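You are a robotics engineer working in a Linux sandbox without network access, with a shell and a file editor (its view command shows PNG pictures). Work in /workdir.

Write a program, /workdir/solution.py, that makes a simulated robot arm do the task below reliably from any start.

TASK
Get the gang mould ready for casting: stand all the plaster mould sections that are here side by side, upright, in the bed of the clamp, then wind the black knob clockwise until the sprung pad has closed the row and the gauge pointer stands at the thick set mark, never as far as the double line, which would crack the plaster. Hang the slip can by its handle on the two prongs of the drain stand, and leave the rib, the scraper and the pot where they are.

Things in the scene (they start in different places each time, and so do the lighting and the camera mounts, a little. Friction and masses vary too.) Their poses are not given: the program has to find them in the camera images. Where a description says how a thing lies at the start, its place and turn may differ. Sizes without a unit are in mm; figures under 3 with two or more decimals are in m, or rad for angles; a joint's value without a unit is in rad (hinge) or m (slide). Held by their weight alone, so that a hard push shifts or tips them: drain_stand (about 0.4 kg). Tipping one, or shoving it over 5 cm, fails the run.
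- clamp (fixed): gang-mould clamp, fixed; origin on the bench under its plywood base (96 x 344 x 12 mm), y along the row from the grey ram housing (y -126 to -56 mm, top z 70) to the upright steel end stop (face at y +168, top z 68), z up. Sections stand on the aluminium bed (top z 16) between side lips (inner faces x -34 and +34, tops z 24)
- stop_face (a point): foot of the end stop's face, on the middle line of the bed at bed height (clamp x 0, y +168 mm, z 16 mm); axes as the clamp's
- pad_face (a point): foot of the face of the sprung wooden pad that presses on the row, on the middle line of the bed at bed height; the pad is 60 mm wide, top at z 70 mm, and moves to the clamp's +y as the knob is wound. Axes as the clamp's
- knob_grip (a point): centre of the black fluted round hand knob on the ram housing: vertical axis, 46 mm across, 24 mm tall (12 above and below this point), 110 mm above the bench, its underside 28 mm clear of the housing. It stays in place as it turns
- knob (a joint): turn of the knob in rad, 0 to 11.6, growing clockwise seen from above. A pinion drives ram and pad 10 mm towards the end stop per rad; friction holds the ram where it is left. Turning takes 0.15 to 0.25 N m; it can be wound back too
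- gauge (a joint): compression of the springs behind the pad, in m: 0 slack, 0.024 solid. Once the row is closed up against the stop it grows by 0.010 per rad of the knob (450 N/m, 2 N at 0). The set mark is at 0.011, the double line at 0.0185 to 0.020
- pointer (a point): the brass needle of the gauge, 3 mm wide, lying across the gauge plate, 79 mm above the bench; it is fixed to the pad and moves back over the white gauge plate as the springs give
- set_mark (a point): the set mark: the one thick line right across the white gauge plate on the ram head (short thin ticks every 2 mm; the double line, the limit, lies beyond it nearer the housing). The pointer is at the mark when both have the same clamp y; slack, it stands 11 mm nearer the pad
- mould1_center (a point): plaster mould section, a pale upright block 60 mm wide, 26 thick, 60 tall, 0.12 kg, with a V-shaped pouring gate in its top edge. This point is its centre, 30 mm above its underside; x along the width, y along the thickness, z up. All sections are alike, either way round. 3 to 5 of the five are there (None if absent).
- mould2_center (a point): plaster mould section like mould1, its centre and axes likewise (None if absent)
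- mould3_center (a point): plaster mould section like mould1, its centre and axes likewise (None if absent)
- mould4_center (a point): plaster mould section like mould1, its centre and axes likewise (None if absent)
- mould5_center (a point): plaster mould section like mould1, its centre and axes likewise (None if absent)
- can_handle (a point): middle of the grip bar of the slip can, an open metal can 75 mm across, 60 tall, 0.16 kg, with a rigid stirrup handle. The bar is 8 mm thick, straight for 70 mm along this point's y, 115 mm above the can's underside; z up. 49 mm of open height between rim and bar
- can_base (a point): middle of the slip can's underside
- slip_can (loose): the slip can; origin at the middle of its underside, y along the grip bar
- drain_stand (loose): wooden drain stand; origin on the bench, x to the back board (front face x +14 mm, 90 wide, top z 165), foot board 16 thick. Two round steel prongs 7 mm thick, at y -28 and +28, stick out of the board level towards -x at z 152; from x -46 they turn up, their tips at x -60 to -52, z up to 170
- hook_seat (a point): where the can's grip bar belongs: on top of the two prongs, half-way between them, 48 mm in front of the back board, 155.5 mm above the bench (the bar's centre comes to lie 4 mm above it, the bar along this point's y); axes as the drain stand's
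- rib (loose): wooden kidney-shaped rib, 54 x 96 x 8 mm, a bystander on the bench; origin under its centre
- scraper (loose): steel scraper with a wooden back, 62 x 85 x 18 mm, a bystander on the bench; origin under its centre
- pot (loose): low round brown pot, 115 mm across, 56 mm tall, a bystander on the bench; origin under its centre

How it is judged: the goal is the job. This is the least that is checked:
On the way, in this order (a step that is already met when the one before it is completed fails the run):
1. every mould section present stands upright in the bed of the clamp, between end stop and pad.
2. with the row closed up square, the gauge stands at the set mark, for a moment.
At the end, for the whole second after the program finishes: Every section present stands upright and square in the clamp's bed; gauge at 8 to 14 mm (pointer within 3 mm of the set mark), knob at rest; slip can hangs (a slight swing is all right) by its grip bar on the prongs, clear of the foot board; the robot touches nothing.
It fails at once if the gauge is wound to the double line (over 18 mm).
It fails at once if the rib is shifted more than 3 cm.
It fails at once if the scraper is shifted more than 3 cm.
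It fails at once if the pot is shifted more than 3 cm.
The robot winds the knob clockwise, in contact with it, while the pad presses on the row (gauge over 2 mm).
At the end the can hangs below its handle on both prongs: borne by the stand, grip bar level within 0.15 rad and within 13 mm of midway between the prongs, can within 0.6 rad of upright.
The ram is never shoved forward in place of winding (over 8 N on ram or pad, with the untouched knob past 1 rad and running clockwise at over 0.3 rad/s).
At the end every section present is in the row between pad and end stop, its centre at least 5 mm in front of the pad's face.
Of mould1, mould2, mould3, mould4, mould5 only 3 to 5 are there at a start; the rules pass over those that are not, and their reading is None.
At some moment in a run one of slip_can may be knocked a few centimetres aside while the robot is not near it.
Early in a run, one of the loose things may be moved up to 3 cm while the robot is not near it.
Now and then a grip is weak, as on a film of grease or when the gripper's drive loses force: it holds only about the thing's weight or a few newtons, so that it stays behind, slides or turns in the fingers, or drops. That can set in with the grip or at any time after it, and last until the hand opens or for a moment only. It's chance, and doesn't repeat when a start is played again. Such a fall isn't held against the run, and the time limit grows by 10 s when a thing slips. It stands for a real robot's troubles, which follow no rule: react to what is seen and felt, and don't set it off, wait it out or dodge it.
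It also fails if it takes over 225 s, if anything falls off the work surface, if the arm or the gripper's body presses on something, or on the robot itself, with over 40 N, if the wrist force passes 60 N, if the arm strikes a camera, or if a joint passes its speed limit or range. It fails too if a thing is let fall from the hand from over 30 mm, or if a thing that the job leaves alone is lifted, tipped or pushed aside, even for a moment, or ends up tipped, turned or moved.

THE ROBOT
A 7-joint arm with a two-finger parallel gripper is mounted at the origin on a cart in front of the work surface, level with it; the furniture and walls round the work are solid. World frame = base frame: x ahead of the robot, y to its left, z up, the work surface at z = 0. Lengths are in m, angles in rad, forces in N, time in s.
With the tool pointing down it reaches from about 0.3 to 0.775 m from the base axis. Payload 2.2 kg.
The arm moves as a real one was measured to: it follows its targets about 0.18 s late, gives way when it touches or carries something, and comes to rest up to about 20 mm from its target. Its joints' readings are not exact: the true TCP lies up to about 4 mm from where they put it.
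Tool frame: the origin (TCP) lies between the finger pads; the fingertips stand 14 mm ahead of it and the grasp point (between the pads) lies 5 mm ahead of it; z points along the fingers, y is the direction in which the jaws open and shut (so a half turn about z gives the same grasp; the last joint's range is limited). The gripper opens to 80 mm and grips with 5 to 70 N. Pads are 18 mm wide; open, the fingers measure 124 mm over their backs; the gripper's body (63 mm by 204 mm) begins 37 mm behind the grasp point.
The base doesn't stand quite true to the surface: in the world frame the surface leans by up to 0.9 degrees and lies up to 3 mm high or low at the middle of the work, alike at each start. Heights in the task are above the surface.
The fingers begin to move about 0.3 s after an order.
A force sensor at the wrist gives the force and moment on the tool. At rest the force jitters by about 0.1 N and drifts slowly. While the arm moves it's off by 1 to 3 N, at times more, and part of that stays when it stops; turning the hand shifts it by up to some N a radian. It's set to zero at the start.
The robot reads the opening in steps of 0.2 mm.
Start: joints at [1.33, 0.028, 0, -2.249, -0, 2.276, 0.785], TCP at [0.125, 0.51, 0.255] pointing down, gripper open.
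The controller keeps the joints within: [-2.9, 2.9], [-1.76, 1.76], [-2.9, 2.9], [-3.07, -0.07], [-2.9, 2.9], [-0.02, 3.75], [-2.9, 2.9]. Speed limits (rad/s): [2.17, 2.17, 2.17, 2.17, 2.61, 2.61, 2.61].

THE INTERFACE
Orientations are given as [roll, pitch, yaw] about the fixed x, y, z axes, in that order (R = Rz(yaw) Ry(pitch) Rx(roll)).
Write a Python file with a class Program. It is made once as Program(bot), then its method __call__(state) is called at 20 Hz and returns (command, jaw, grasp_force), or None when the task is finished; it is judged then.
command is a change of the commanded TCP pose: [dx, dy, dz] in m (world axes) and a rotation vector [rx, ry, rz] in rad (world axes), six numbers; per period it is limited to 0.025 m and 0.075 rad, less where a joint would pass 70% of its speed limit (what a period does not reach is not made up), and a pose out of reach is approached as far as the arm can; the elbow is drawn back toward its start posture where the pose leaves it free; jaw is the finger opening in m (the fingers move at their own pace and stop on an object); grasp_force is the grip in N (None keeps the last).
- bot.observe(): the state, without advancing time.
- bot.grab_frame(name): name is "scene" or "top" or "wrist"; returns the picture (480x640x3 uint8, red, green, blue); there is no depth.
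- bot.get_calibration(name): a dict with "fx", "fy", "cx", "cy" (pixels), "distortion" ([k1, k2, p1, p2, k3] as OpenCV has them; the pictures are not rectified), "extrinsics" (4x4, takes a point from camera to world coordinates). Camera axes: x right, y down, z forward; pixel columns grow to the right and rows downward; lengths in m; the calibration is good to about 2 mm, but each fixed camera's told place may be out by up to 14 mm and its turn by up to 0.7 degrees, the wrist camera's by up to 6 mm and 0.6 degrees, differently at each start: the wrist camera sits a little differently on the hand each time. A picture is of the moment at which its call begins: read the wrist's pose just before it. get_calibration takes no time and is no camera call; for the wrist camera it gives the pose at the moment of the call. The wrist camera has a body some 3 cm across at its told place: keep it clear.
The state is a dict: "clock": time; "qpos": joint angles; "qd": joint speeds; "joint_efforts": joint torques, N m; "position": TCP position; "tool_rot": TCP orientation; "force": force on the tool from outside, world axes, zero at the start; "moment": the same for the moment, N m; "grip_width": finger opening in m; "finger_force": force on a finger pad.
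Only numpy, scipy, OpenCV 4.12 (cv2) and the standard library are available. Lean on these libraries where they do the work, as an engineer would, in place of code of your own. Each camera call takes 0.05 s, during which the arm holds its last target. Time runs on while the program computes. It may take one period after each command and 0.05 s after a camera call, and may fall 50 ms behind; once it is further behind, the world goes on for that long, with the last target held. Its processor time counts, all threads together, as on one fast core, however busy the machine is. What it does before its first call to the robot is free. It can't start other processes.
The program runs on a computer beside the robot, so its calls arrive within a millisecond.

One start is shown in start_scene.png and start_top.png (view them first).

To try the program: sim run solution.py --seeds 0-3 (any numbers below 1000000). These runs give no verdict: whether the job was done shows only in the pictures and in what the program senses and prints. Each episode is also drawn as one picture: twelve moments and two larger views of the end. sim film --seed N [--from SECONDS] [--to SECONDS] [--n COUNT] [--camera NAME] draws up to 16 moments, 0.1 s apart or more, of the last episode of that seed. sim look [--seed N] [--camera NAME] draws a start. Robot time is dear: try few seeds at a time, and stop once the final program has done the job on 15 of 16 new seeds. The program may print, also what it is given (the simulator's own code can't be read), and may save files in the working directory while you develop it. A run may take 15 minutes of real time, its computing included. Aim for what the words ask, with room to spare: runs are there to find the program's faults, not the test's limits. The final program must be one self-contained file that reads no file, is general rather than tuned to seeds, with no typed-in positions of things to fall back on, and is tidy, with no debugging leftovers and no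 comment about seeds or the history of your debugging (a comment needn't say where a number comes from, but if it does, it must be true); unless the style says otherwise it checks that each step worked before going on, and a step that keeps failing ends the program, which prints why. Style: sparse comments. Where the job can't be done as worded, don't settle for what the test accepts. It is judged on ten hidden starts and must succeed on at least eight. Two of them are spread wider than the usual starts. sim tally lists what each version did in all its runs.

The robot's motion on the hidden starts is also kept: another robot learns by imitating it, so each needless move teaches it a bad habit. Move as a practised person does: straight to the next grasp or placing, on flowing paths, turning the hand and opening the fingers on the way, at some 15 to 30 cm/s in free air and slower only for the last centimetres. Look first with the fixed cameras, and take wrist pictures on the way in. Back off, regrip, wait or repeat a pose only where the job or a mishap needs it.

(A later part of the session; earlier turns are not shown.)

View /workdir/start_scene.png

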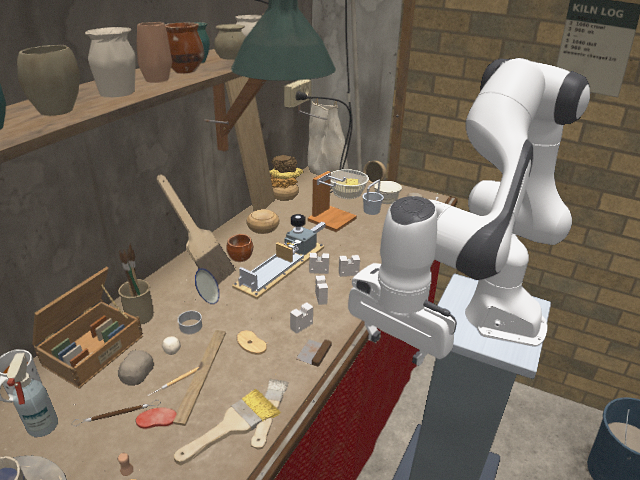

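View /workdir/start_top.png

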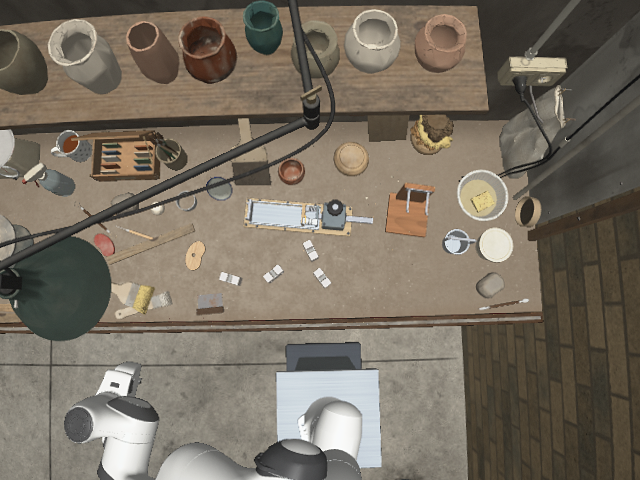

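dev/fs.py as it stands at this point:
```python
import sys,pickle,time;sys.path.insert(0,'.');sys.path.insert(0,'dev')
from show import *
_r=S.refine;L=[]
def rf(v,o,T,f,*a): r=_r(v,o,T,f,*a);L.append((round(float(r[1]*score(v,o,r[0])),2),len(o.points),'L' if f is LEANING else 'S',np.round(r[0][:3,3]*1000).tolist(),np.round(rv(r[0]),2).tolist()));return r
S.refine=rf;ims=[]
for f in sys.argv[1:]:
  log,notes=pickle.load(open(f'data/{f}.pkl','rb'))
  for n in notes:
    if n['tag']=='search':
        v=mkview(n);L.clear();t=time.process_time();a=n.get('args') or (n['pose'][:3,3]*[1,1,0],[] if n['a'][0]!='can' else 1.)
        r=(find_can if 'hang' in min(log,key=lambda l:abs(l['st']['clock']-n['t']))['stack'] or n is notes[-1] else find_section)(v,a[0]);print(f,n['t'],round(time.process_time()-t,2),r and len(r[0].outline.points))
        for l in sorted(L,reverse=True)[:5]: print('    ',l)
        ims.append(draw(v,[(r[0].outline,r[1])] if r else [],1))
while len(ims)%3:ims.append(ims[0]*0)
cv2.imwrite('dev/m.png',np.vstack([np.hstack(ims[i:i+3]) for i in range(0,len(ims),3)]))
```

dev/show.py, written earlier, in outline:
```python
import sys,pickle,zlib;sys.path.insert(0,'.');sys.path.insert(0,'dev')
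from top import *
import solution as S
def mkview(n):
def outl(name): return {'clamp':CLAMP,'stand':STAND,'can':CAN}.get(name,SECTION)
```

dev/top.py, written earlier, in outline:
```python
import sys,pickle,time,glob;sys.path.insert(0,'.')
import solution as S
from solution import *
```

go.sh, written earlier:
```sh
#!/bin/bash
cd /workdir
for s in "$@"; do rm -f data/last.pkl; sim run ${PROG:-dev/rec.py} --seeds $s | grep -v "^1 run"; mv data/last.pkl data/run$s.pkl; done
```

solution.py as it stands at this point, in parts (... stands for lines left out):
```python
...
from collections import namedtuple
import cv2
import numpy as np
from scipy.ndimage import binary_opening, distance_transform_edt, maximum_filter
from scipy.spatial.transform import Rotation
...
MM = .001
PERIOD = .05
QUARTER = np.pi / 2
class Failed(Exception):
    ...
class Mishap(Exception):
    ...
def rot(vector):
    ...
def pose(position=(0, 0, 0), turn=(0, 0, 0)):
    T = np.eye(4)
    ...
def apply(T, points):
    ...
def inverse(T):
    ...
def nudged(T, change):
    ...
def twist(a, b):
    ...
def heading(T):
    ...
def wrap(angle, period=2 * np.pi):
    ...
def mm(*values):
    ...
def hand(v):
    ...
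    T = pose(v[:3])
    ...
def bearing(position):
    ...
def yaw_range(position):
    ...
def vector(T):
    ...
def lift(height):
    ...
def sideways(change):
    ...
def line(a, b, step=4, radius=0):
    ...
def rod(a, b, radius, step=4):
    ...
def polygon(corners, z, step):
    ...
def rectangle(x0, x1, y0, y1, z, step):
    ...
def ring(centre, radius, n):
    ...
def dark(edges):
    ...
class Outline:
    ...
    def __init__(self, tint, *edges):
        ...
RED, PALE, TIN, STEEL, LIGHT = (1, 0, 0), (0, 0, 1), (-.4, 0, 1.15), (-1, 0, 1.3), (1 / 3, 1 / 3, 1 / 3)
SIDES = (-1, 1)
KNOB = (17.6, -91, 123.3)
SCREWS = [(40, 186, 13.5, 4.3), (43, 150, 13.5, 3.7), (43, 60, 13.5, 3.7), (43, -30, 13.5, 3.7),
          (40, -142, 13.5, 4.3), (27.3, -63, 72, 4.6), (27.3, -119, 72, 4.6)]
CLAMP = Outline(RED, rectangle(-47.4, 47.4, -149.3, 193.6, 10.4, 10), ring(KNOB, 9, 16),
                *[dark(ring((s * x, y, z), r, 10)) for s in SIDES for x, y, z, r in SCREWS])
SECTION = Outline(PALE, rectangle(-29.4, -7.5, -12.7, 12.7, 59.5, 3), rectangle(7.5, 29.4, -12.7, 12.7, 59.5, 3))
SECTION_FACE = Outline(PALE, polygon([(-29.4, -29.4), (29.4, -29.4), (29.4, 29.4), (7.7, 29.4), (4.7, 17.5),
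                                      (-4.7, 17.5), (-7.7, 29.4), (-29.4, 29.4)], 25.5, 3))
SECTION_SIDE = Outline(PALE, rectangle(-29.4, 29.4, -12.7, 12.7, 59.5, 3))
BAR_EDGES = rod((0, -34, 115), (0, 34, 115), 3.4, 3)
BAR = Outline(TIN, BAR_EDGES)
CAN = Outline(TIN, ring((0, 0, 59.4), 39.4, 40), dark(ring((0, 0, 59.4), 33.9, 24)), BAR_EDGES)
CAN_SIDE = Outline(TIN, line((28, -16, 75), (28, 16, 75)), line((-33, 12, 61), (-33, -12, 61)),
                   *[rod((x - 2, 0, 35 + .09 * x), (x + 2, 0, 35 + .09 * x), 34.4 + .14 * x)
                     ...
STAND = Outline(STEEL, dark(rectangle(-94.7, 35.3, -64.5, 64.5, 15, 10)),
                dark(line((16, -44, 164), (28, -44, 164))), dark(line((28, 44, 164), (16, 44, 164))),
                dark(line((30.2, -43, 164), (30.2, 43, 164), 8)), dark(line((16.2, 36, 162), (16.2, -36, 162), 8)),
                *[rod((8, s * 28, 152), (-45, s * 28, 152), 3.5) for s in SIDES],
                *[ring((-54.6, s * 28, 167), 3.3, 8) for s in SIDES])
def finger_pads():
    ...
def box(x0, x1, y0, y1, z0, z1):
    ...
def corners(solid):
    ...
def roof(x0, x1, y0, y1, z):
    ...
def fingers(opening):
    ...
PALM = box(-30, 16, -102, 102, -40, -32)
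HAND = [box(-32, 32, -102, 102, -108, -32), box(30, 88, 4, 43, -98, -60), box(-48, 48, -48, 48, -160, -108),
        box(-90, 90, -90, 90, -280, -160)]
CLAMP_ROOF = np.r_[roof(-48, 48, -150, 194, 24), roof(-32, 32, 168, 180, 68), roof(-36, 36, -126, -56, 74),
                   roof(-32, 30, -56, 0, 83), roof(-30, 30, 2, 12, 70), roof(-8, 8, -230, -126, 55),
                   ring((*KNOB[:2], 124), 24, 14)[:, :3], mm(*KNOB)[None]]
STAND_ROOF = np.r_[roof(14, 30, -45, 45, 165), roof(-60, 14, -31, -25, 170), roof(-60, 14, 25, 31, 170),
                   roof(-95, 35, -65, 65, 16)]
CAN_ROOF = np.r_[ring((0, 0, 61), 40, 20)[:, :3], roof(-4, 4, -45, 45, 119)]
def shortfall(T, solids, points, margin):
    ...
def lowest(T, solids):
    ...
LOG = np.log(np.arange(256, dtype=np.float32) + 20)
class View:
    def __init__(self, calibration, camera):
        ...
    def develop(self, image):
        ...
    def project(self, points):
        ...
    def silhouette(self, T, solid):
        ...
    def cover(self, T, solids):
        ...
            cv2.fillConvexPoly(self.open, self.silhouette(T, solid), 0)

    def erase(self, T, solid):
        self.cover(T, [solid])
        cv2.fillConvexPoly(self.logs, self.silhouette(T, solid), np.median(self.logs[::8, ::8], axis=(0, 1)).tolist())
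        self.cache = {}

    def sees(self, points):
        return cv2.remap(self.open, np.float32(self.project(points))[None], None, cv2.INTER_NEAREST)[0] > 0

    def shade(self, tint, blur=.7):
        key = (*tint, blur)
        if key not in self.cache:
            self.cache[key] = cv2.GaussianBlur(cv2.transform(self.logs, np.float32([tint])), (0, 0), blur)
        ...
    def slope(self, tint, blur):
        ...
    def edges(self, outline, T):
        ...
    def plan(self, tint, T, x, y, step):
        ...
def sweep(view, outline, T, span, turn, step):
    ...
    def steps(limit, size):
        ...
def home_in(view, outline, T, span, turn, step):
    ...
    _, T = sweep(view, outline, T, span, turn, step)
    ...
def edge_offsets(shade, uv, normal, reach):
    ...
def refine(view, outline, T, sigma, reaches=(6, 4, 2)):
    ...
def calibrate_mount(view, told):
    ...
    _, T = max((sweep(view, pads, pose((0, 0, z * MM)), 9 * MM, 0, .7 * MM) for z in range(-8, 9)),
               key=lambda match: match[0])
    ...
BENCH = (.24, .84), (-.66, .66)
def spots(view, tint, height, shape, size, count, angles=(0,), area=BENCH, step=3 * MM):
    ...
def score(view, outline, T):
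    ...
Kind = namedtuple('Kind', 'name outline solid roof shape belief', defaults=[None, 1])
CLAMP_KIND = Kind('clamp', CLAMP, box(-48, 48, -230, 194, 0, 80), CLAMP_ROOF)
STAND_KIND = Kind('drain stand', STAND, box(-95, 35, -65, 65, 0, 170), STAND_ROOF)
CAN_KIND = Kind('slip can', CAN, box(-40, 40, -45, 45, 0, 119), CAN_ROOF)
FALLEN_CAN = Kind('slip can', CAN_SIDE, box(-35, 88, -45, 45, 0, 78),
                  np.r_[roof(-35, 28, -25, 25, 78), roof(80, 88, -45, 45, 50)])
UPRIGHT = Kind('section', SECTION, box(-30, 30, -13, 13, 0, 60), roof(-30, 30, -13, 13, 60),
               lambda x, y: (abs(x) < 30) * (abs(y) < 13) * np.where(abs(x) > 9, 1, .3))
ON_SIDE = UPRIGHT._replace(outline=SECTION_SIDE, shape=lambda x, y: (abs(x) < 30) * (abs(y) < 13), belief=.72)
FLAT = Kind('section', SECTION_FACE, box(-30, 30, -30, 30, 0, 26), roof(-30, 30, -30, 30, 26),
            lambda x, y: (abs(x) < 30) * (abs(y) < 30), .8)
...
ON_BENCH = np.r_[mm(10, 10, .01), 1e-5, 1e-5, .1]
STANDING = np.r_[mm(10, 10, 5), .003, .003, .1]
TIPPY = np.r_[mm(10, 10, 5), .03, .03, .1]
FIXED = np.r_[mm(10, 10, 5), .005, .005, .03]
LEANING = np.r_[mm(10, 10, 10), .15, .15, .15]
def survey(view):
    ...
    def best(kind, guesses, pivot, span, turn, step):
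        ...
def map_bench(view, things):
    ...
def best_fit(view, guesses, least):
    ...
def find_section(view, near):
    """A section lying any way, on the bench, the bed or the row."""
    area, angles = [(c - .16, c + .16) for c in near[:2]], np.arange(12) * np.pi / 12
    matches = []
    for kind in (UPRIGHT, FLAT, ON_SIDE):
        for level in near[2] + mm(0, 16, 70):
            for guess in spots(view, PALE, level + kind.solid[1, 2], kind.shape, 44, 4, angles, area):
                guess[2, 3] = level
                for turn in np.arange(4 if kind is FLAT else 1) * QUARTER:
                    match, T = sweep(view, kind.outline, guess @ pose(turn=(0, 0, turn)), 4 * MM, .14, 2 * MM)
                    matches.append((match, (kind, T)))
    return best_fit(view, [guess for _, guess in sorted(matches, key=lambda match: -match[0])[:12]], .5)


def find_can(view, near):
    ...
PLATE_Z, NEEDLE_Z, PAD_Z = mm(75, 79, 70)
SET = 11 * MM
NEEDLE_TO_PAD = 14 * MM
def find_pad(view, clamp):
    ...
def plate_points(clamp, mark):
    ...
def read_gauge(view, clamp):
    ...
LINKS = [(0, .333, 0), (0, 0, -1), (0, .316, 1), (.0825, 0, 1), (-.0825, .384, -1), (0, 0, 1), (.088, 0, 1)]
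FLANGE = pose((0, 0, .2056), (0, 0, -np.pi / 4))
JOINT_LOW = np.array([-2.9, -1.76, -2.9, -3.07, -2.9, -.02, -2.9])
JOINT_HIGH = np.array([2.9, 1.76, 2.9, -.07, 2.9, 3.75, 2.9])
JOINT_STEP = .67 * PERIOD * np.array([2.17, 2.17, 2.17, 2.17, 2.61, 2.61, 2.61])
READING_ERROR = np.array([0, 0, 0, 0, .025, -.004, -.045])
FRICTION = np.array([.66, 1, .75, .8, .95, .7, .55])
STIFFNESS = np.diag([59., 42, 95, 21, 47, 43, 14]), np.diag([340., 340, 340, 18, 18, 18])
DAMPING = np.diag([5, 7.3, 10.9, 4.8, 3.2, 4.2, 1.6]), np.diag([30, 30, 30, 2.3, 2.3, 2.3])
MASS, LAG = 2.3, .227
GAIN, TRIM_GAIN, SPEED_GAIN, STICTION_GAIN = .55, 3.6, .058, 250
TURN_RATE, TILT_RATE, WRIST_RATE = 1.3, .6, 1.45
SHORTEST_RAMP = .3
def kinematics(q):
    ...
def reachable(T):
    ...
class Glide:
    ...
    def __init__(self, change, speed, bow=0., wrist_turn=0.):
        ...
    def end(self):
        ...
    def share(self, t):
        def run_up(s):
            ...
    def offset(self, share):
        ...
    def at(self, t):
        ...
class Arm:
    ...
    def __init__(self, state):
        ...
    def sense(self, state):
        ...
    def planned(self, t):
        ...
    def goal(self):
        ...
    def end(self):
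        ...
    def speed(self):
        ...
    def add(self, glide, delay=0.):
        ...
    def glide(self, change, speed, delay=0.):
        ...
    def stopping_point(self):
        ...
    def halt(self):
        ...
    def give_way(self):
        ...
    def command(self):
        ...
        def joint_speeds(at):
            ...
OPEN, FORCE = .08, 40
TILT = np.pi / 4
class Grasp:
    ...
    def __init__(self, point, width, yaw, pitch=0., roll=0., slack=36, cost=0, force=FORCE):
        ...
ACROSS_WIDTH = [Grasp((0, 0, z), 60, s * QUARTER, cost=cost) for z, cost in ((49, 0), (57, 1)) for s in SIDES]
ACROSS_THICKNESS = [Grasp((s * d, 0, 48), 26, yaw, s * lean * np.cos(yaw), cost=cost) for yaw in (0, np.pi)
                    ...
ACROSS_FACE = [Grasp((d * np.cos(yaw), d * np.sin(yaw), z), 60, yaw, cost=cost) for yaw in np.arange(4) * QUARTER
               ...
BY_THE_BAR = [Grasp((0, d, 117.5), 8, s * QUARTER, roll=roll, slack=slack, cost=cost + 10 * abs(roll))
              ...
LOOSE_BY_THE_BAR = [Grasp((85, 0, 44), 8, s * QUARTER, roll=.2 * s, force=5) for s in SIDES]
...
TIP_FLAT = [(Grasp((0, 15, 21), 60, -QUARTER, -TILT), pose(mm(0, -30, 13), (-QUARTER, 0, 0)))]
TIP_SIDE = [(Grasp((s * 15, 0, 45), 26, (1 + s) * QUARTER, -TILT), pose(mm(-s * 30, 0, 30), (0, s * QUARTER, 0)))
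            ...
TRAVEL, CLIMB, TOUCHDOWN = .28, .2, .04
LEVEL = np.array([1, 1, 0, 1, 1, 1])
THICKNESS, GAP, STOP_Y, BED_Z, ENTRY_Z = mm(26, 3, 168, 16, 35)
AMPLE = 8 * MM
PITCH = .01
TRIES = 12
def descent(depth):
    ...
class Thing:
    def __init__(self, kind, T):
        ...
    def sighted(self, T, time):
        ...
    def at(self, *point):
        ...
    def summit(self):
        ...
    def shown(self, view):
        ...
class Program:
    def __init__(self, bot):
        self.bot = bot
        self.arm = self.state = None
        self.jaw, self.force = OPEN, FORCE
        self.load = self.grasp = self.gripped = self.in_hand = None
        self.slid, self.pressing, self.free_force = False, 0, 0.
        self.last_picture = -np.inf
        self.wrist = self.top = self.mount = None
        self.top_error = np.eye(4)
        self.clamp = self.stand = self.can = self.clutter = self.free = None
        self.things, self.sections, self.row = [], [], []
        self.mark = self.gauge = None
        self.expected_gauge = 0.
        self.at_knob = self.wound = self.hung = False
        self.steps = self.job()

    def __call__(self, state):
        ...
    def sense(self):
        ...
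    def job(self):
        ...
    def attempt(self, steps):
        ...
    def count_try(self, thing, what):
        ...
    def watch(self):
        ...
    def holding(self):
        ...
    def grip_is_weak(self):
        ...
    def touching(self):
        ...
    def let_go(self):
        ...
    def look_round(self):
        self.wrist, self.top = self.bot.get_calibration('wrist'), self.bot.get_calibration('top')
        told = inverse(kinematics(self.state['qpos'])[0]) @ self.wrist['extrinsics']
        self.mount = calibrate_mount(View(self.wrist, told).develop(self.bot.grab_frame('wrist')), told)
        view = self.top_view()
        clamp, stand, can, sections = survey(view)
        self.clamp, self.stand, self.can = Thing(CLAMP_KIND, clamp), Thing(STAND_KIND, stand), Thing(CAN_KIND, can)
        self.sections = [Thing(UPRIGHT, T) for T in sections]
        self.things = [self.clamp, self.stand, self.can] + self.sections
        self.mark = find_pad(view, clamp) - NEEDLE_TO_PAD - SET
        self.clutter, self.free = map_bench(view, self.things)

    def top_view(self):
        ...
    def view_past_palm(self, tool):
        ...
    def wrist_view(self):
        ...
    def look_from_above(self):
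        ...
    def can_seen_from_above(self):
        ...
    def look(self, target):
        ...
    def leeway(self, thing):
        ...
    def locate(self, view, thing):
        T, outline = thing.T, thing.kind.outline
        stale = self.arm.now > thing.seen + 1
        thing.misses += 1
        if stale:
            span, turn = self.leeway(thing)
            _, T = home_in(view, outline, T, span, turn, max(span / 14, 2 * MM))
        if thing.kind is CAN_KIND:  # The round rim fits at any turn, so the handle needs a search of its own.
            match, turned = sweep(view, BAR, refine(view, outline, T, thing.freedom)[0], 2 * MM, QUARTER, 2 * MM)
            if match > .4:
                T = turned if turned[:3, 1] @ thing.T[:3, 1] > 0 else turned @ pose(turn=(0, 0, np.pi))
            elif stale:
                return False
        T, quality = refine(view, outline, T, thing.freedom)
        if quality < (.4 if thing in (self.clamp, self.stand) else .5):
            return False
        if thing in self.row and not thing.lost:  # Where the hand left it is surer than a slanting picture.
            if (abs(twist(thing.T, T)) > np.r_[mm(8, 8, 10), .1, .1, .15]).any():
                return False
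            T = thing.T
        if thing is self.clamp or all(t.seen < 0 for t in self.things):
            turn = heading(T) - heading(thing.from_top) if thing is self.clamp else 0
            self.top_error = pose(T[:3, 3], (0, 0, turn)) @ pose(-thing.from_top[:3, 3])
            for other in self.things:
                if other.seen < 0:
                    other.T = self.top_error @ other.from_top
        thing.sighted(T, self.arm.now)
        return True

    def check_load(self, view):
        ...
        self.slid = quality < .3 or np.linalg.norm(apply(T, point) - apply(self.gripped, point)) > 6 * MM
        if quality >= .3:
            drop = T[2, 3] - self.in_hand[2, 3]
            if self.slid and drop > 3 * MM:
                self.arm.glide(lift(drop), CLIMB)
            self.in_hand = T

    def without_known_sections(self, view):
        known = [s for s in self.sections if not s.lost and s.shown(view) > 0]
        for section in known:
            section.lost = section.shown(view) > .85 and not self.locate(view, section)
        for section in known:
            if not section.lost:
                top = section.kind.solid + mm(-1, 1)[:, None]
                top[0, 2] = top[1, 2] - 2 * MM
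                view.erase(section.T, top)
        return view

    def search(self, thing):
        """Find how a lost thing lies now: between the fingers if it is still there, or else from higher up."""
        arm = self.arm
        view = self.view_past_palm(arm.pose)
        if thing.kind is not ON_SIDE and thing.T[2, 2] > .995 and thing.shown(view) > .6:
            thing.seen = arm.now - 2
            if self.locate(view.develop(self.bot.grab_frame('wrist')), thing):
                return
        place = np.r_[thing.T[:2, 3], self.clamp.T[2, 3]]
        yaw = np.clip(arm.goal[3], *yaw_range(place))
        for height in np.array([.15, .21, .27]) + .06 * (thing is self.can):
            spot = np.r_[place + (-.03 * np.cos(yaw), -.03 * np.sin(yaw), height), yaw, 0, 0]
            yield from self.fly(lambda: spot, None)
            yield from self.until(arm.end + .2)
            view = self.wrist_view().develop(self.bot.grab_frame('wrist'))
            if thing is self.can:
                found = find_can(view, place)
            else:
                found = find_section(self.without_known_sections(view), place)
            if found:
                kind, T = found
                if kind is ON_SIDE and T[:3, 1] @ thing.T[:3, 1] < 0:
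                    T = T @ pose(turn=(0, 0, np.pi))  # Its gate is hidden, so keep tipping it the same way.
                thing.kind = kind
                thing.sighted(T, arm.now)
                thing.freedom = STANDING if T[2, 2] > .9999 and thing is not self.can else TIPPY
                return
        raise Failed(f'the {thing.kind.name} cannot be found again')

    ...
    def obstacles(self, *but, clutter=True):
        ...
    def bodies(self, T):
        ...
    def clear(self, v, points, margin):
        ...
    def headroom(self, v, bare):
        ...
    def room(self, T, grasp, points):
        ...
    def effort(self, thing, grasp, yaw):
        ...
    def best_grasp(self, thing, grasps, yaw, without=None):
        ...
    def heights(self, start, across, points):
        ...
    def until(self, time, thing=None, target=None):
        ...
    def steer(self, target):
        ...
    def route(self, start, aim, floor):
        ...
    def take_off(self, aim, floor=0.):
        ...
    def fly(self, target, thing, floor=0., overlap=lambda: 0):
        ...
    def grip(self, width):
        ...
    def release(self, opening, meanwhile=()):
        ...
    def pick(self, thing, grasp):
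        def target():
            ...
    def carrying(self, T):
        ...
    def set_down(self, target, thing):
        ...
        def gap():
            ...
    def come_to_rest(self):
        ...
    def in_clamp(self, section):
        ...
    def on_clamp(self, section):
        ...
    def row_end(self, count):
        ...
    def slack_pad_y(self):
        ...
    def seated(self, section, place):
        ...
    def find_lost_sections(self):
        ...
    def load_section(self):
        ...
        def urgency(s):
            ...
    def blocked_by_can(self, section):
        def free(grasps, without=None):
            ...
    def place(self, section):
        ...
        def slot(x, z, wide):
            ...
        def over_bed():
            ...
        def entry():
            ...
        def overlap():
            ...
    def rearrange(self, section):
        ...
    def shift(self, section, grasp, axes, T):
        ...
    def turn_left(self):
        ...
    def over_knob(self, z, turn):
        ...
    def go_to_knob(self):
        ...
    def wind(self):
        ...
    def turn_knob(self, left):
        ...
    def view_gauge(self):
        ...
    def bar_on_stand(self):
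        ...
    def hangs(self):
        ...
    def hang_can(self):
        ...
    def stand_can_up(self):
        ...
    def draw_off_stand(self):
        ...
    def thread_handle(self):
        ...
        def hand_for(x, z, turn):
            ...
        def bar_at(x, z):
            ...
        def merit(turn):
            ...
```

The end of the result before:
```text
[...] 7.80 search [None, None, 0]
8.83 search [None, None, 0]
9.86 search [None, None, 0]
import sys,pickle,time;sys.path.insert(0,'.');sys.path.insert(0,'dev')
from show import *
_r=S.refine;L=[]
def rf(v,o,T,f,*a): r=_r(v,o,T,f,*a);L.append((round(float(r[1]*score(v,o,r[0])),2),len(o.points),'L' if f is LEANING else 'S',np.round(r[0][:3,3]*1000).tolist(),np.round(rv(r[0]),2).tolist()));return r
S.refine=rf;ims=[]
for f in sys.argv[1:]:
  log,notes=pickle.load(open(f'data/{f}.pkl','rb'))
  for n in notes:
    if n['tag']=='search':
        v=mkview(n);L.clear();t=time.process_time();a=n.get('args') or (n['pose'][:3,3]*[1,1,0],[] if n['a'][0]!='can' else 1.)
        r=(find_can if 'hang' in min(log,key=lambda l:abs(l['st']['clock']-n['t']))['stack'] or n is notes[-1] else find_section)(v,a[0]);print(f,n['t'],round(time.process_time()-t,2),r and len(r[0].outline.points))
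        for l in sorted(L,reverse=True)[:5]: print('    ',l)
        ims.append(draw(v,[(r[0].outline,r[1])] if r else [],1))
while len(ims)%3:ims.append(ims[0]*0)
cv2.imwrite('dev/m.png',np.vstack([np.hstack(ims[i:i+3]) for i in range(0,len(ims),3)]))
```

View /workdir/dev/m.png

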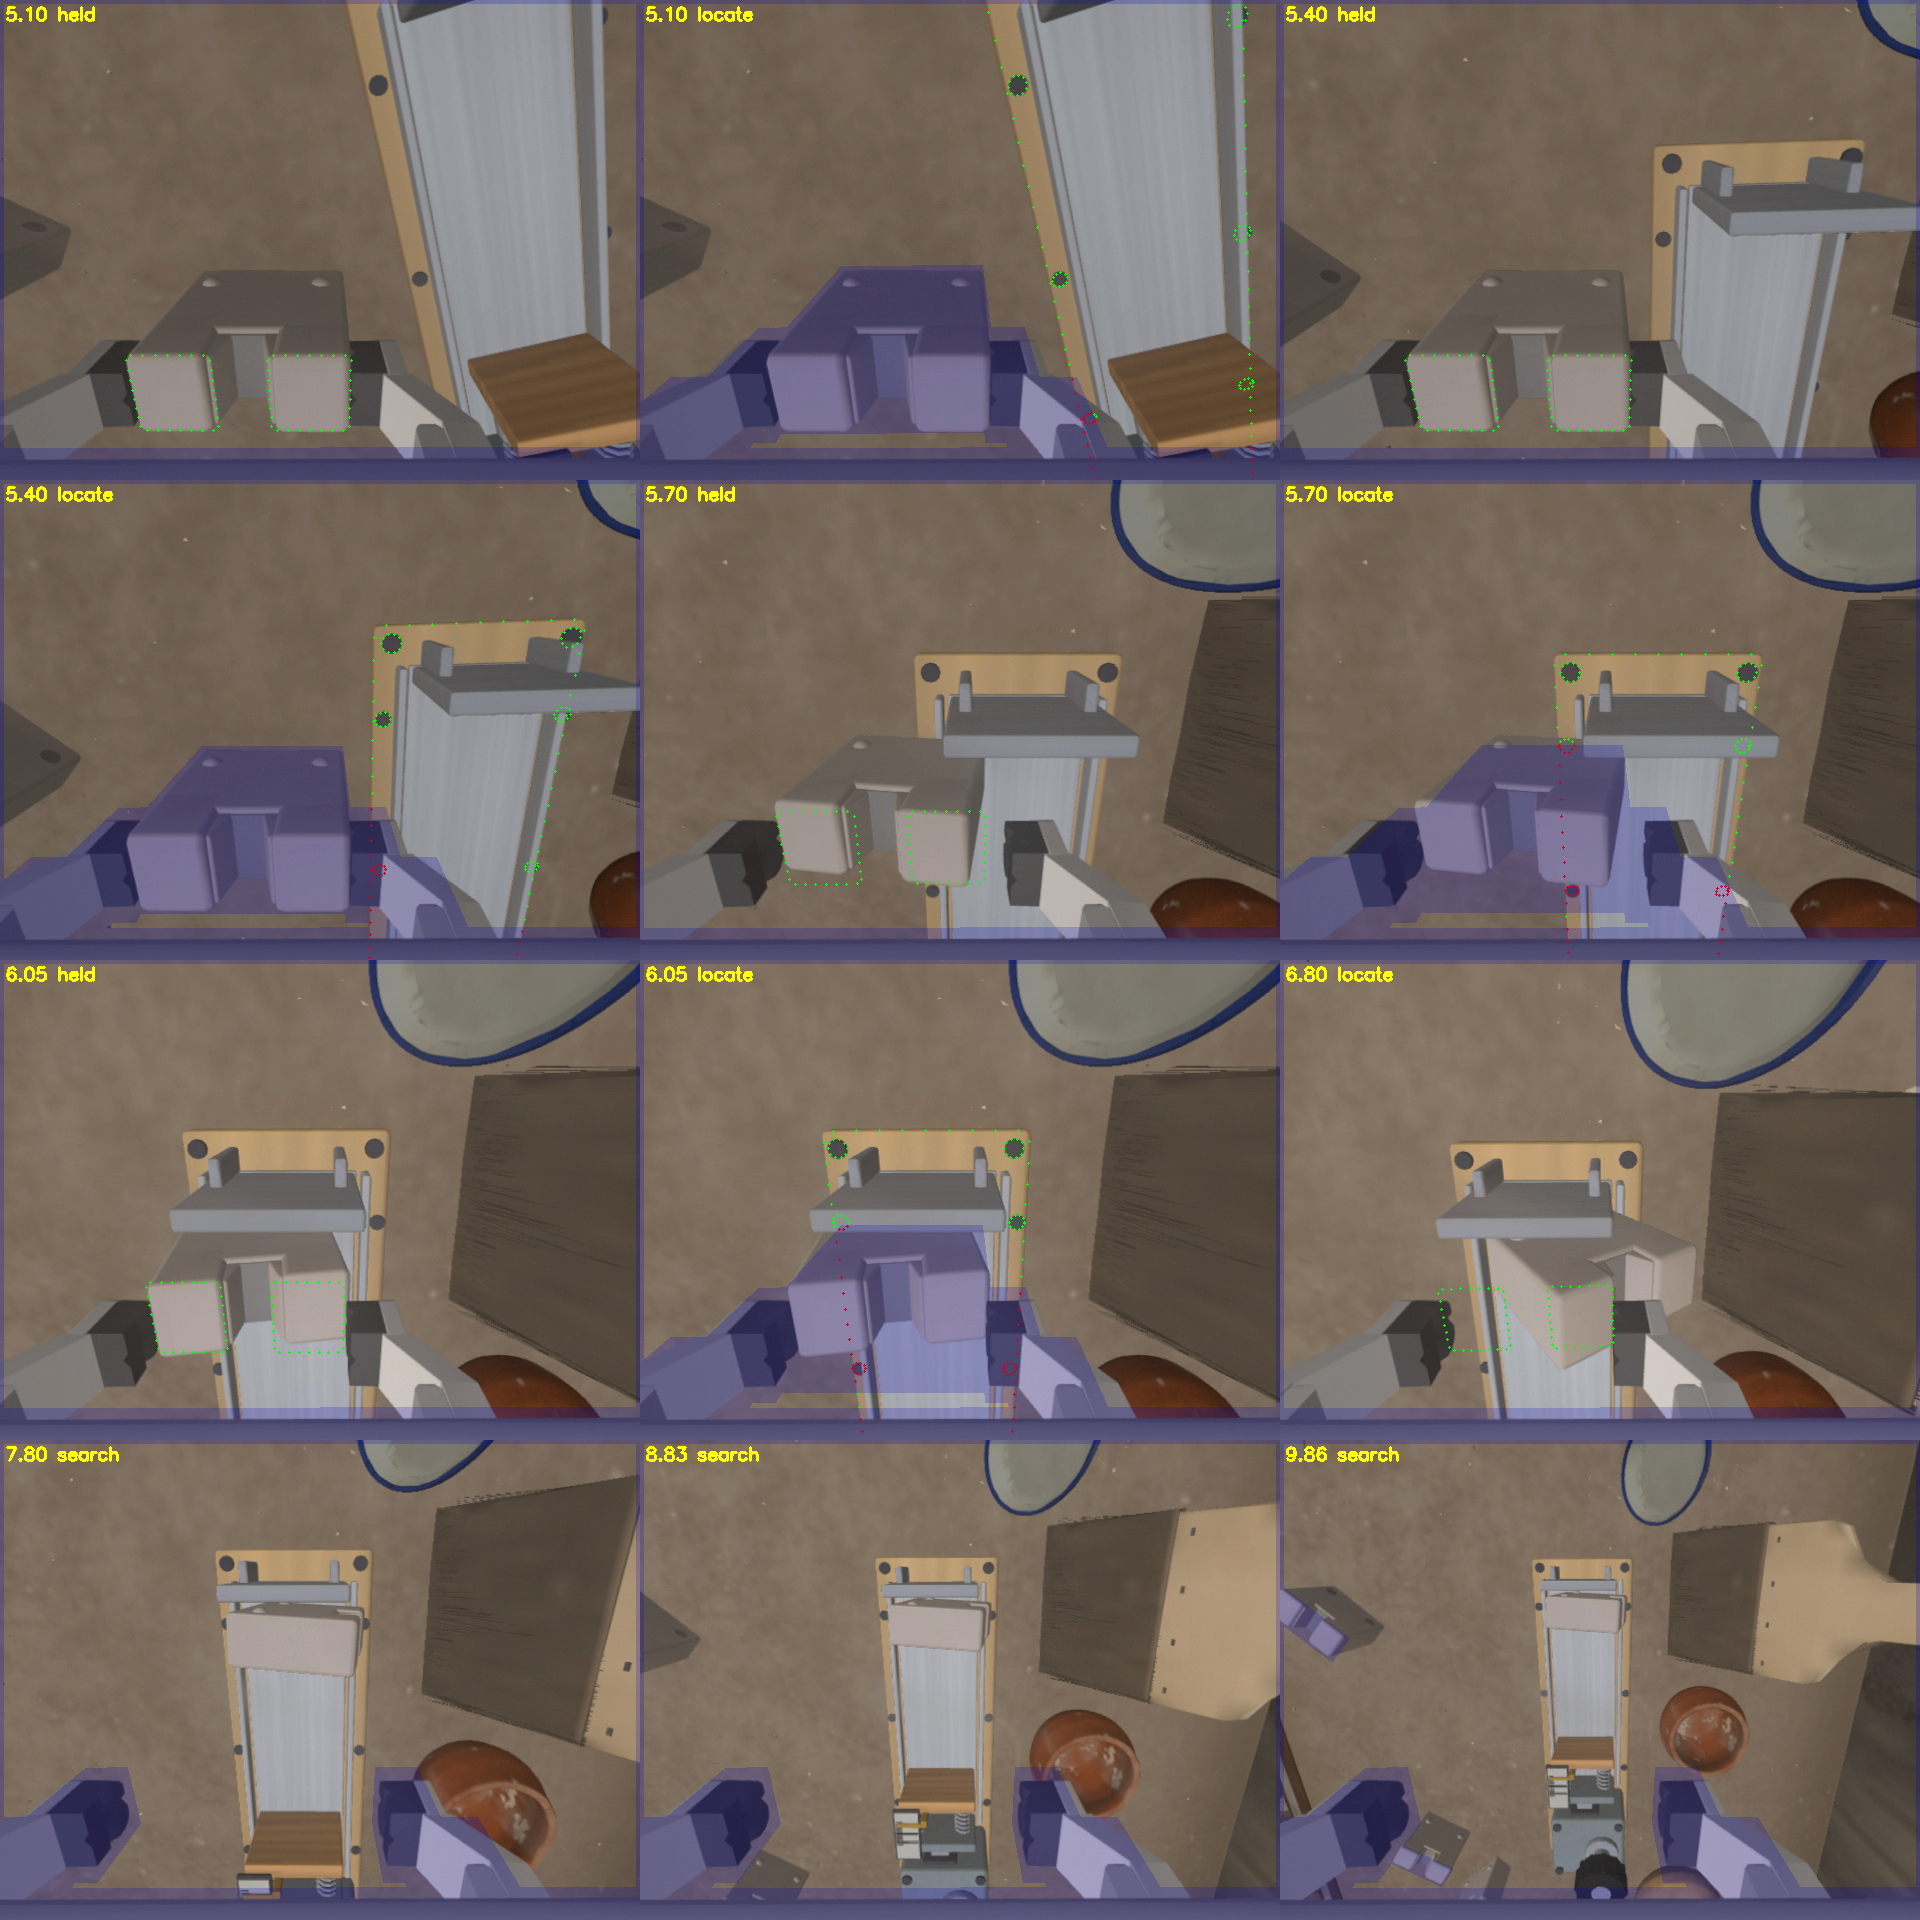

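```bash
cd /workdir && python3 dev/fs.py run106 run105 2>&1 | cut -c1-110
```

```text
run106 7.8 0.18 None
     (0.61, 56, 'S', [670.0, 211.0, 81.0], [0.0, 0.0, 1.55])
     (0.61, 56, 'L', [670.0, 211.0, 81.0], [-0.0, 0.0, 1.55])
     (0.5, 85, 'S', [658.0, 119.0, 3.0], [0.0, -0.0, -0.03])
     (0.5, 85, 'L', [658.0, 120.0, 3.0], [0.0, -0.01, -0.02])
     (0.46, 85, 'S', [663.0, 134.0, 21.0], [-0.0, -0.0, -0.02])
run106 8.8333 0.15 None
     (0.49, 85, 'S', [658.0, 122.0, 11.0], [-0.0, -0.0, -0.03])
     (0.49, 85, 'L', [658.0, 122.0, 10.0], [-0.02, -0.01, -0.02])
     (0.49, 85, 'L', [658.0, 121.0, 9.0], [-0.03, -0.01, -0.02])
     (0.46, 85, 'S', [658.0, 118.0, 4.0], [-0.0, 0.0, -0.03])
     (0.42, 85, 'S', [658.0, 122.0, 11.0], [0.0, 0.0, 3.12])
run106 9.8583 0.25 None
     (0.28, 76, 'L', [651.0, 135.0, -5.0], [-0.1, -0.03, -1.68])
     (0.26, 76, 'S', [653.0, 137.0, -3.0], [-0.0, -0.0, -1.66])
     (0.1, 76, 'S', [661.0, 153.0, -3.0], [-0.0, 0.0, 1.47])
     (0.1, 76, 'L', [661.0, 152.0, -5.0], [-0.01, 0.01, 1.47])
     (0.08, 110, 'S', [669.0, 125.0, 40.0], [0.0, -0.0, 1.5])
run105 8.6667 0.16 60
     (0.59, 60, 'L', [584.0, 201.0, 16.0], [0.01, 0.09, 0.01])
     (0.49, 85, 'S', [592.0, 102.0, 7.0], [0.0, 0.0, -0.01])
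     (0.49, 85, 'L', [593.0, 103.0, 8.0], [0.01, -0.0, -0.0])
     (0.47, 60, 'S', [589.0, 200.0, 15.0], [-0.0, 0.0, 0.02])
     (0.42, 85, 'L', [593.0, 103.0, 8.0], [-0.01, 0.0, 3.14])
run105 9.7083 0.16 None
     (0.5, 85, 'S', [593.0, 104.0, 14.0], [0.0, -0.0, -0.01])
     (0.5, 85, 'L', [593.0, 104.0, 14.0], [0.02, -0.01, -0.01])
     (0.49, 85, 'L', [593.0, 103.0, 12.0], [0.02, 0.0, -0.01])
     (0.43, 85, 'L', [596.0, 131.0, 55.0], [0.01, -0.02, -0.0])
     (0.42, 85, 'S', [593.0, 104.0, 14.0], [-0.0, -0.0, 1.56])
run105 10.75 0.16 60
     (0.58, 60, 'S', [588.0, 200.0, 13.0], [0.0, 0.0, 0.02])
     (0.5, 85, 'S', [593.0, 102.0, 15.0], [-0.0, 0.0, 0.0])
     (0.5, 85, 'L', [592.0, 102.0, 16.0], [-0.01, 0.01, -0.0])
     (0.48, 60, 'L', [587.0, 199.0, 5.0], [-0.01, 0.03, 0.01])
     (0.47, 60, 'L', [587.0, 201.0, 15.0], [0.02, 0.03, 0.01])
run105 25.125 0.16 None
     (0.43, 85, 'L', [593.0, 99.0, 9.0], [-0.01, -0.02, 0.0])
     (0.42, 85, 'S', [593.0, 99.0, 9.0], [0.0, -0.0, -0.0])
     (0.4, 56, 'S', [607.0, 121.0, 14.0], [0.0, 0.0, 1.56])
     (0.4, 56, 'L', [607.0, 120.0, 14.0], [0.0, 0.01, 1.56])
     (0.38, 56, 'L', [607.0, 149.0, 65.0], [-0.01, 0.01, 1.57])
run105 35.9583 0.16 60
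     (0.9, 60, 'L', [461.0, 7.0, -5.0], [-0.01, 0.02, 0.62])
     (0.85, 60, 'S', [462.0, 9.0, -4.0], [-0.0, 0.0, 0.62])
     (0.68, 56, 'S', [462.0, 9.0, -4.0], [0.0, 0.0, 0.62])
     (0.68, 56, 'L', [462.0, 9.0, -3.0], [0.0, 0.0, 0.62])
     (0.64, 60, 'L', [463.0, 18.0, 3.0], [0.07, -0.05, 0.64])
run105 69.2833 0.28 None
     (0.14, 110, 'L', [516.0, -349.0, 40.0], [-0.03, 0.08, 1.45])
     (0.14, 76, 'L', [349.0, -361.0, 0.0], [0.05, 0.05, -1.48])
     (0.13, 110, 'S', [515.0, -340.0, 42.0], [-0.0, 0.0, 1.45])
     (0.11, 76, 'S', [539.0, -538.0, -3.0], [0.0, 0.0, 0.07])
     (0.11, 76, 'S', [398.0, -520.0, -1.0], [0.0, 0.0, -3.09])
run105 70.4667 0.25 76
     (0.66, 76, 'L', [354.0, -351.0, -5.0], [-0.47, -0.01, -3.11])
     (0.26, 110, 'L', [360.0, -438.0, 4.0], [0.02, -0.12, -0.01])
     (0.21, 110, 'L', [371.0, -420.0, 31.0], [0.02, -0.11, -0.02])
     (0.2, 110, 'S', [350.0, -441.0, 12.0], [0.0, -0.0, -0.01])
     (0.2, 76, 'S', [356.0, -367.0, -4.0], [-0.0, 0.0, -3.0])
run105 78.775 0.28 110
     (0.61, 110, 'L', [358.0, -364.0, -0.0], [0.02, -0.01, -0.47])
     (0.61, 110, 'L', [358.0, -366.0, -1.0], [-0.0, -0.01, -0.47])
     (0.6, 110, 'S', [357.0, -365.0, -1.0], [-0.0, -0.0, -0.47])
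     (0.53, 110, 'S', [357.0, -364.0, 1.0], [0.0, -0.0, -0.47])
     (0.19, 76, 'S', [217.0, -532.0, -3.0], [0.0, 0.0, -0.0])
```

```bash
cd /workdir && cat > dev/fs2.py <<'E'
import sys,pickle,time;sys.path.insert(0,'.');sys.path.insert(0,'dev')
from show import *
_r=S.refine;L=[]
def rf(v,o,T,f,*a): r=_r(v,o,T,f,*a);L.append((round(float(r[1]*score(v,o,r[0])),2),len(o.points),'L' if f is LEANING else 'S',np.round(r[0][:3,3]*1000).tolist(),np.round(rv(r[0]),2).tolist()));return r
S.refine=rf;ims=[];K=float(sys.argv[1])
for f in sys.argv[2:]:
  log,notes=pickle.load(open(f'data/{f}.pkl','rb'));col=None
  for n in notes:
    if n['tag']=='locate' and n['a'][0][0]=='s' and n['a'][0]!='stand' and n['a'][2]>.8 and len(n['ol'].points)==len(SECTION.points) and col is None:
        v=mkview(n);u,w=np.int32(v.project(apply(n['a'][1],mm((18,0,60),(-18,0,60))))).T;col=cv2.blur(v.logs,(7,7))[w,u].mean(0)
    if n['tag']=='search' and 'hang' not in min(log,key=lambda l:abs(l['st']['clock']-n['t']))['stack'] and 'args' in n:
        v=mkview(n);L.clear();t=time.process_time()
        v.logs[v.open==0]=np.median(v.logs[::8,::8],axis=(0,1))
        d=cv2.blur(v.logs,(3,3))-col;v.logs-=np.minimum(K*d.std(2),.5)[...,None]
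        r=find_section(v,n['args'][0]);print(f,n['t'],round(time.process_time()-t,2),r and len(r[0].outline.points),'was',n['a'][0],n['a'][1] is not None and np.round(n['a'][1][:3,3]*1000))
        for l in sorted(L,reverse=True)[:4]: print('    ',l)
        ims.append(draw(v,[(r[0].outline,r[1])] if r else [],1))
while len(ims)%4:ims.append(ims[0]*0)
cv2.imwrite('dev/m.png',cv2.resize(np.vstack([np.hstack(ims[i:i+4]) for i in range(0,len(ims),4)]),None,fx=.75,fy=.75))
E
python3 dev/fs2.py 8 run106 run105 run4 run1 | cut -c1-110
```

View /workdir/dev/m.png

```text
run106 7.8 0.23 None was None False
     (0.75, 56, 'L', [663.0, 218.0, 12.0], [-0.0, -0.0, -0.08])
     (0.73, 56, 'L', [662.0, 218.0, 11.0], [-0.0, 0.02, -0.09])
     (0.68, 56, 'S', [663.0, 219.0, 13.0], [-0.0, -0.0, -0.08])
     (0.53, 56, 'S', [662.0, 218.0, 8.0], [-0.0, 0.0, -0.09])
run106 8.8333 0.19 56 was None False
     (0.72, 56, 'S', [662.0, 219.0, 13.0], [0.0, -0.0, -0.08])
     (0.69, 56, 'L', [663.0, 220.0, 13.0], [0.02, -0.02, -0.08])
     (0.67, 56, 'L', [661.0, 217.0, 9.0], [-0.02, 0.02, -0.08])
     (0.5, 56, 'S', [661.0, 218.0, 2.0], [-0.0, 0.0, -0.08])
run106 9.8583 0.21 None was None False
     (0.63, 56, 'L', [660.0, 222.0, 16.0], [0.04, 0.01, -0.07])
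     (0.52, 56, 'S', [660.0, 219.0, 14.0], [0.0, 0.0, -0.08])
     (0.5, 85, 'S', [658.0, 122.0, 14.0], [-0.0, -0.0, -0.02])
     (0.5, 85, 'L', [658.0, 122.0, 15.0], [-0.0, -0.01, -0.02])
run105 8.6667 0.19 60 was None False
     (0.8, 60, 'L', [585.0, 201.0, 16.0], [0.01, 0.08, 0.01])
     (0.68, 60, 'S', [589.0, 200.0, 15.0], [-0.0, 0.0, 0.02])
     (0.5, 85, 'L', [593.0, 98.0, 3.0], [0.0, -0.01, -0.0])
     (0.49, 85, 'S', [593.0, 98.0, 2.0], [0.0, -0.0, -0.0])
run105 9.7083 0.21 60 was None False
     (0.69, 60, 'L', [589.0, 202.0, 20.0], [0.01, 0.02, 0.01])
     (0.56, 60, 'S', [589.0, 200.0, 16.0], [-0.0, 0.0, 0.01])
     (0.5, 85, 'S', [593.0, 101.0, 9.0], [0.0, -0.0, -0.0])
     (0.5, 85, 'S', [593.0, 98.0, 4.0], [-0.0, 0.0, -0.01])
run105 10.75 0.19 60 was section60 [588. 200.  13.]
     (0.7, 60, 'L', [587.0, 198.0, 7.0], [-0.02, 0.03, 0.01])
     (0.68, 56, 'L', [588.0, 203.0, 21.0], [0.02, 0.04, 0.01])
     (0.58, 60, 'S', [589.0, 200.0, 14.0], [0.0, 0.0, 0.01])
     (0.57, 60, 'L', [588.0, 201.0, 15.0], [0.01, 0.02, 0.01])
run105 25.125 0.21 60 was section60 [585. 141.  16.]
     (0.79, 60, 'L', [585.0, 138.0, 16.0], [-0.02, 0.09, -0.09])
     (0.75, 60, 'L', [585.0, 136.0, 15.0], [-0.05, 0.08, -0.09])
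     (0.74, 60, 'S', [590.0, 139.0, 16.0], [-0.0, 0.0, -0.07])
     (0.47, 56, 'L', [586.0, 137.0, 16.0], [-0.04, 0.06, -0.08])
run105 35.9583 0.21 60 was section60 [462.   9.  -4.]
     (0.87, 60, 'S', [462.0, 9.0, -5.0], [-0.0, 0.0, 0.62])
     (0.87, 60, 'L', [461.0, 8.0, -5.0], [-0.0, 0.01, 0.62])
     (0.7, 60, 'L', [463.0, 17.0, 1.0], [0.06, -0.04, 0.64])
     (0.66, 56, 'S', [462.0, 9.0, -4.0], [0.0, 0.0, 0.62])
run4 7.75 0.21 85 was section85 [537. 197.  -4.]
     (0.96, 85, 'L', [537.0, 197.0, -4.0], [-0.01, -0.0, -0.29])
     (0.95, 85, 'S', [537.0, 197.0, -5.0], [-0.0, -0.0, -0.3])
     (0.64, 85, 'S', [537.0, 197.0, -5.0], [0.0, 0.0, 2.85])
     (0.64, 85, 'S', [537.0, 197.0, -5.0], [-0.0, 0.0, 1.27])
run4 27.3 0.21 60 was None False
     (0.65, 56, 'L', [563.0, 90.0, -3.0], [0.0, 0.17, 2.95])
     (0.61, 60, 'L', [560.0, 91.0, -5.0], [-0.0, 0.12, 2.93])
     (0.5, 85, 'S', [636.0, 32.0, 4.0], [-0.0, 0.0, -0.17])
     (0.5, 85, 'L', [637.0, 33.0, 5.0], [-0.01, -0.0, -0.17])
run4 28.3667 0.2 60 was None False
     (0.7, 60, 'L', [560.0, 90.0, -5.0], [0.0, 0.12, 2.94])
     (0.64, 56, 'L', [562.0, 90.0, -5.0], [0.0, 0.16, 2.95])
     (0.62, 56, 'L', [568.0, 92.0, 3.0], [-0.03, 0.2, 2.95])
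     (0.5, 85, 'S', [642.0, 65.0, 6.0], [0.0, -0.0, 2.97])
run4 29.4167 0.18 60 was section60 [560.  90.  -5.]
     (0.82, 60, 'L', [560.0, 91.0, -6.0], [-0.0, 0.11, 2.94])
     (0.72, 60, 'L', [566.0, 92.0, 3.0], [-0.03, 0.16, 2.95])
     (0.7, 56, 'L', [568.0, 92.0, 4.0], [-0.03, 0.2, 2.96])
     (0.68, 56, 'L', [560.0, 91.0, -7.0], [-0.0, 0.14, 2.95])
```

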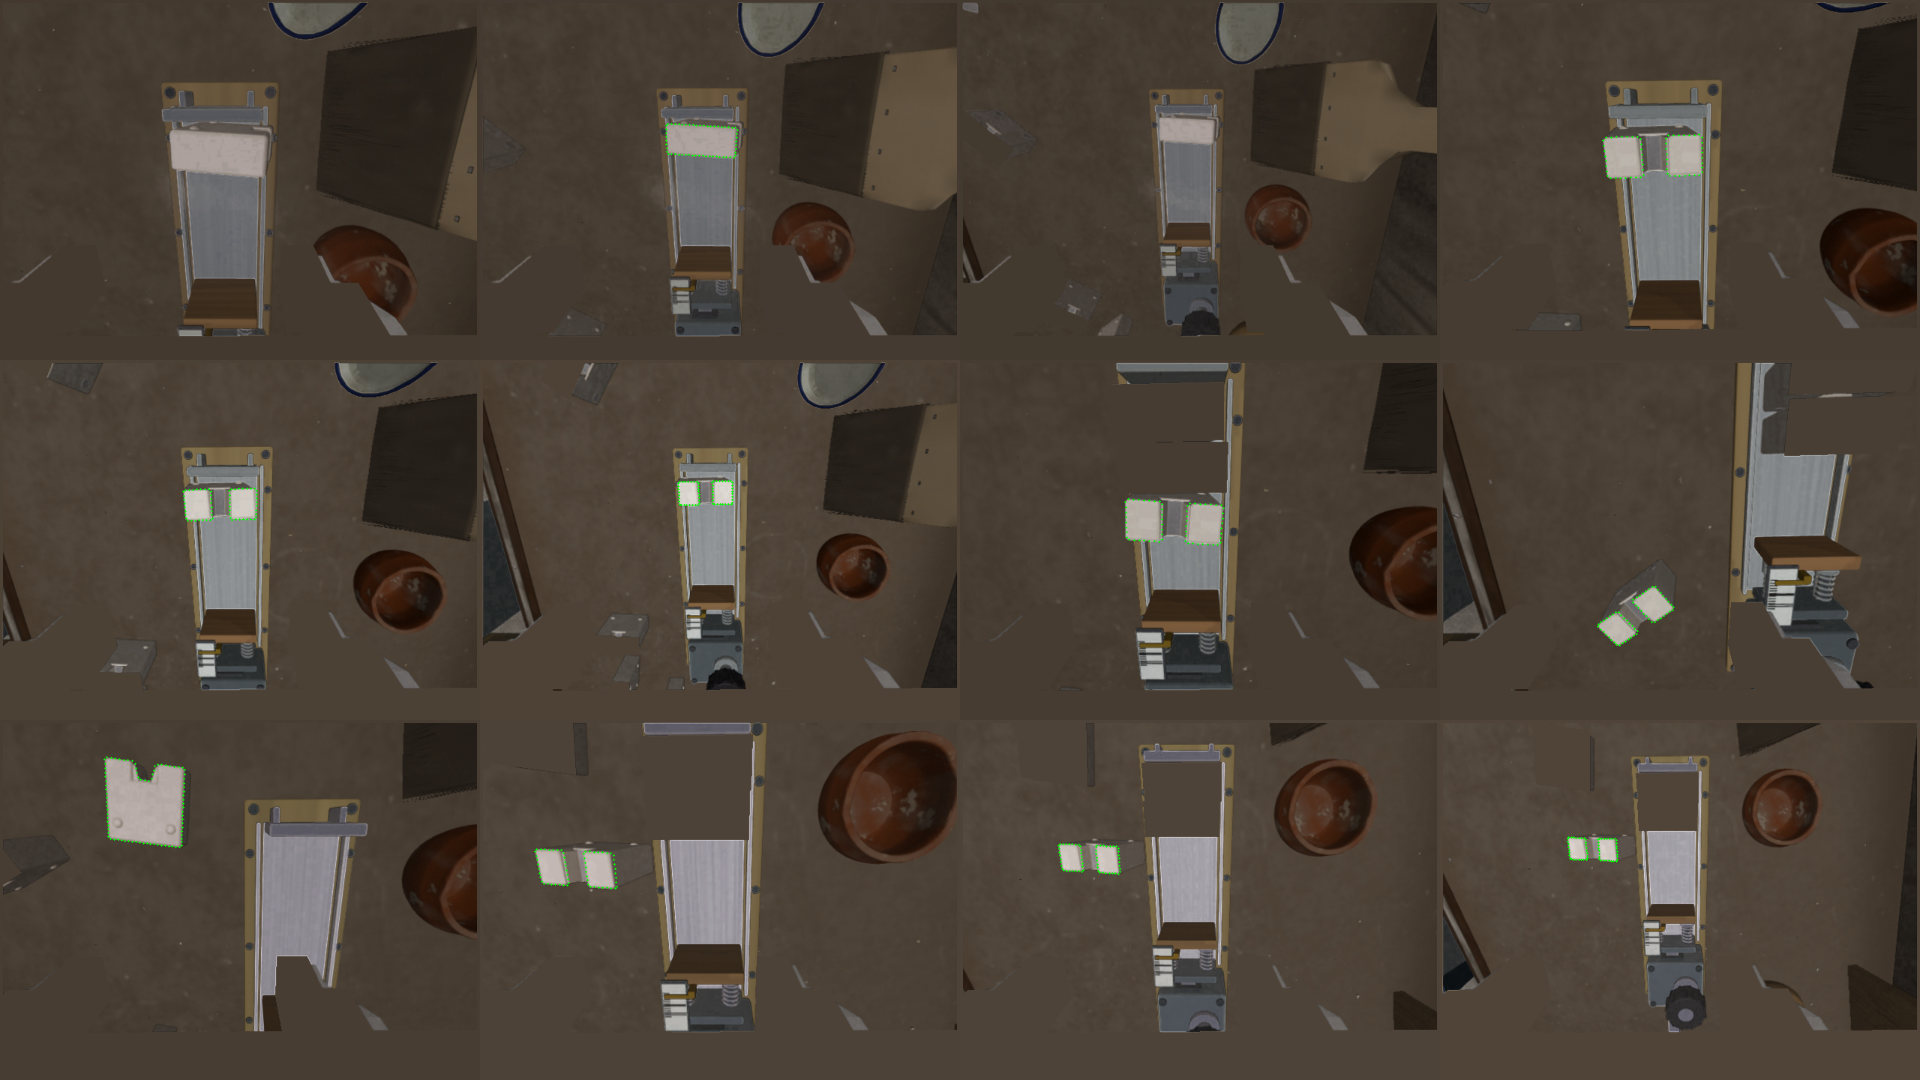

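```bash
cd /workdir && python3 - <<'E'
exec(open('dev/ed.py').read())
rep("""    def sees(self, points):
""","""    def colour(self, points):
        return np.mean([cv2.getRectSubPix(self.logs, (3, 3), uv) for uv in self.project(points)], axis=(0, 1, 2))

    def favour(self, colour):
        \"\"\"Dim whatever has another hue.\"\"\"
        self.logs -= np.minimum(8 * (cv2.blur(self.logs, (3, 3)) - colour).std(2, keepdims=True), .5)
        self.cache = {}

    def sees(self, points):
""")
rep("""SECTION_FACE = ""","""SHOULDERS = mm((-18, 0, 60), (18, 0, 60))
SECTION_FACE = """)
rep("[:12]], .5)","[:12]], .45)")
rep("""        thing.sighted(T, self.arm.now)
        return True
""","""        if thing.kind is UPRIGHT and quality > .8:
            self.plaster = view.colour(apply(T, SHOULDERS))
        thing.sighted(T, self.arm.now)
        return True
""")
rep("""        self.mark = find_pad(view, clamp) - NEEDLE_TO_PAD - SET
""","""        self.mark = find_pad(view, clamp) - NEEDLE_TO_PAD - SET
        self.plaster = view.colour(apply(sections[0], SHOULDERS))
""")
rep("self.wrist = self.top = self.mount = None","self.wrist = self.top = self.mount = self.plaster = None")
rep("""                view.erase(section.T, top)
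        return view
""","""                view.erase(section.T, top)
        view.favour(self.plaster)
        return view
""")
s=s.replace('without_known_sections','single_out_lost_sections')
save()
E
python3 - <<'E'
import sys,pickle,time;sys.path.insert(0,'.');sys.path.insert(0,'dev')
from top import *
d=pickle.load(open('data/start3.pkl','rb'));c,im=d['top'];v=View(c,c['extrinsics']).develop(im)
cl,st,can,secs=survey(v);print([v.colour(apply(T,SHOULDERS)) for T in secs], v.logs.dtype);t=time.process_time();v.favour(v.colour(apply(secs[0],SHOULDERS)));print(time.process_time()-t)
E
echo '[[1,"x",60]]' > dev/plan.json && PROG=dev/drop.py dev/go.sh 106 | grep -v "printed"
```

```text
[array([5.6, 5.6, 5.6], dtype=float32), array([5.6, 5.6, 5.6], dtype=float32), array([5.6, 5.6, 5.6], dtype=float32), array([5.6, 5.6, 5.6], dtype=float32), array([5.6, 5.6, 5.6], dtype=float32)] float32
0.022010247999999955
seed 106: ran (89.13 s, 2.68 s of it while the program computed)
  peaks (forces smoothed over 0.04 s; joint_speed as a share of its limit): {'wrist_N': 21.47, 'joint_speed': 0.56}
    5.1 inject x 60
    6.0 s: the section slipped out
    11.9 s: the grip on the section is weak
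    17.5 s: the grip on the section is weak
    Stopped: loading a section keeps failing
seed 106 drawn, picture: /workdir/pics/film_70_106.png
```

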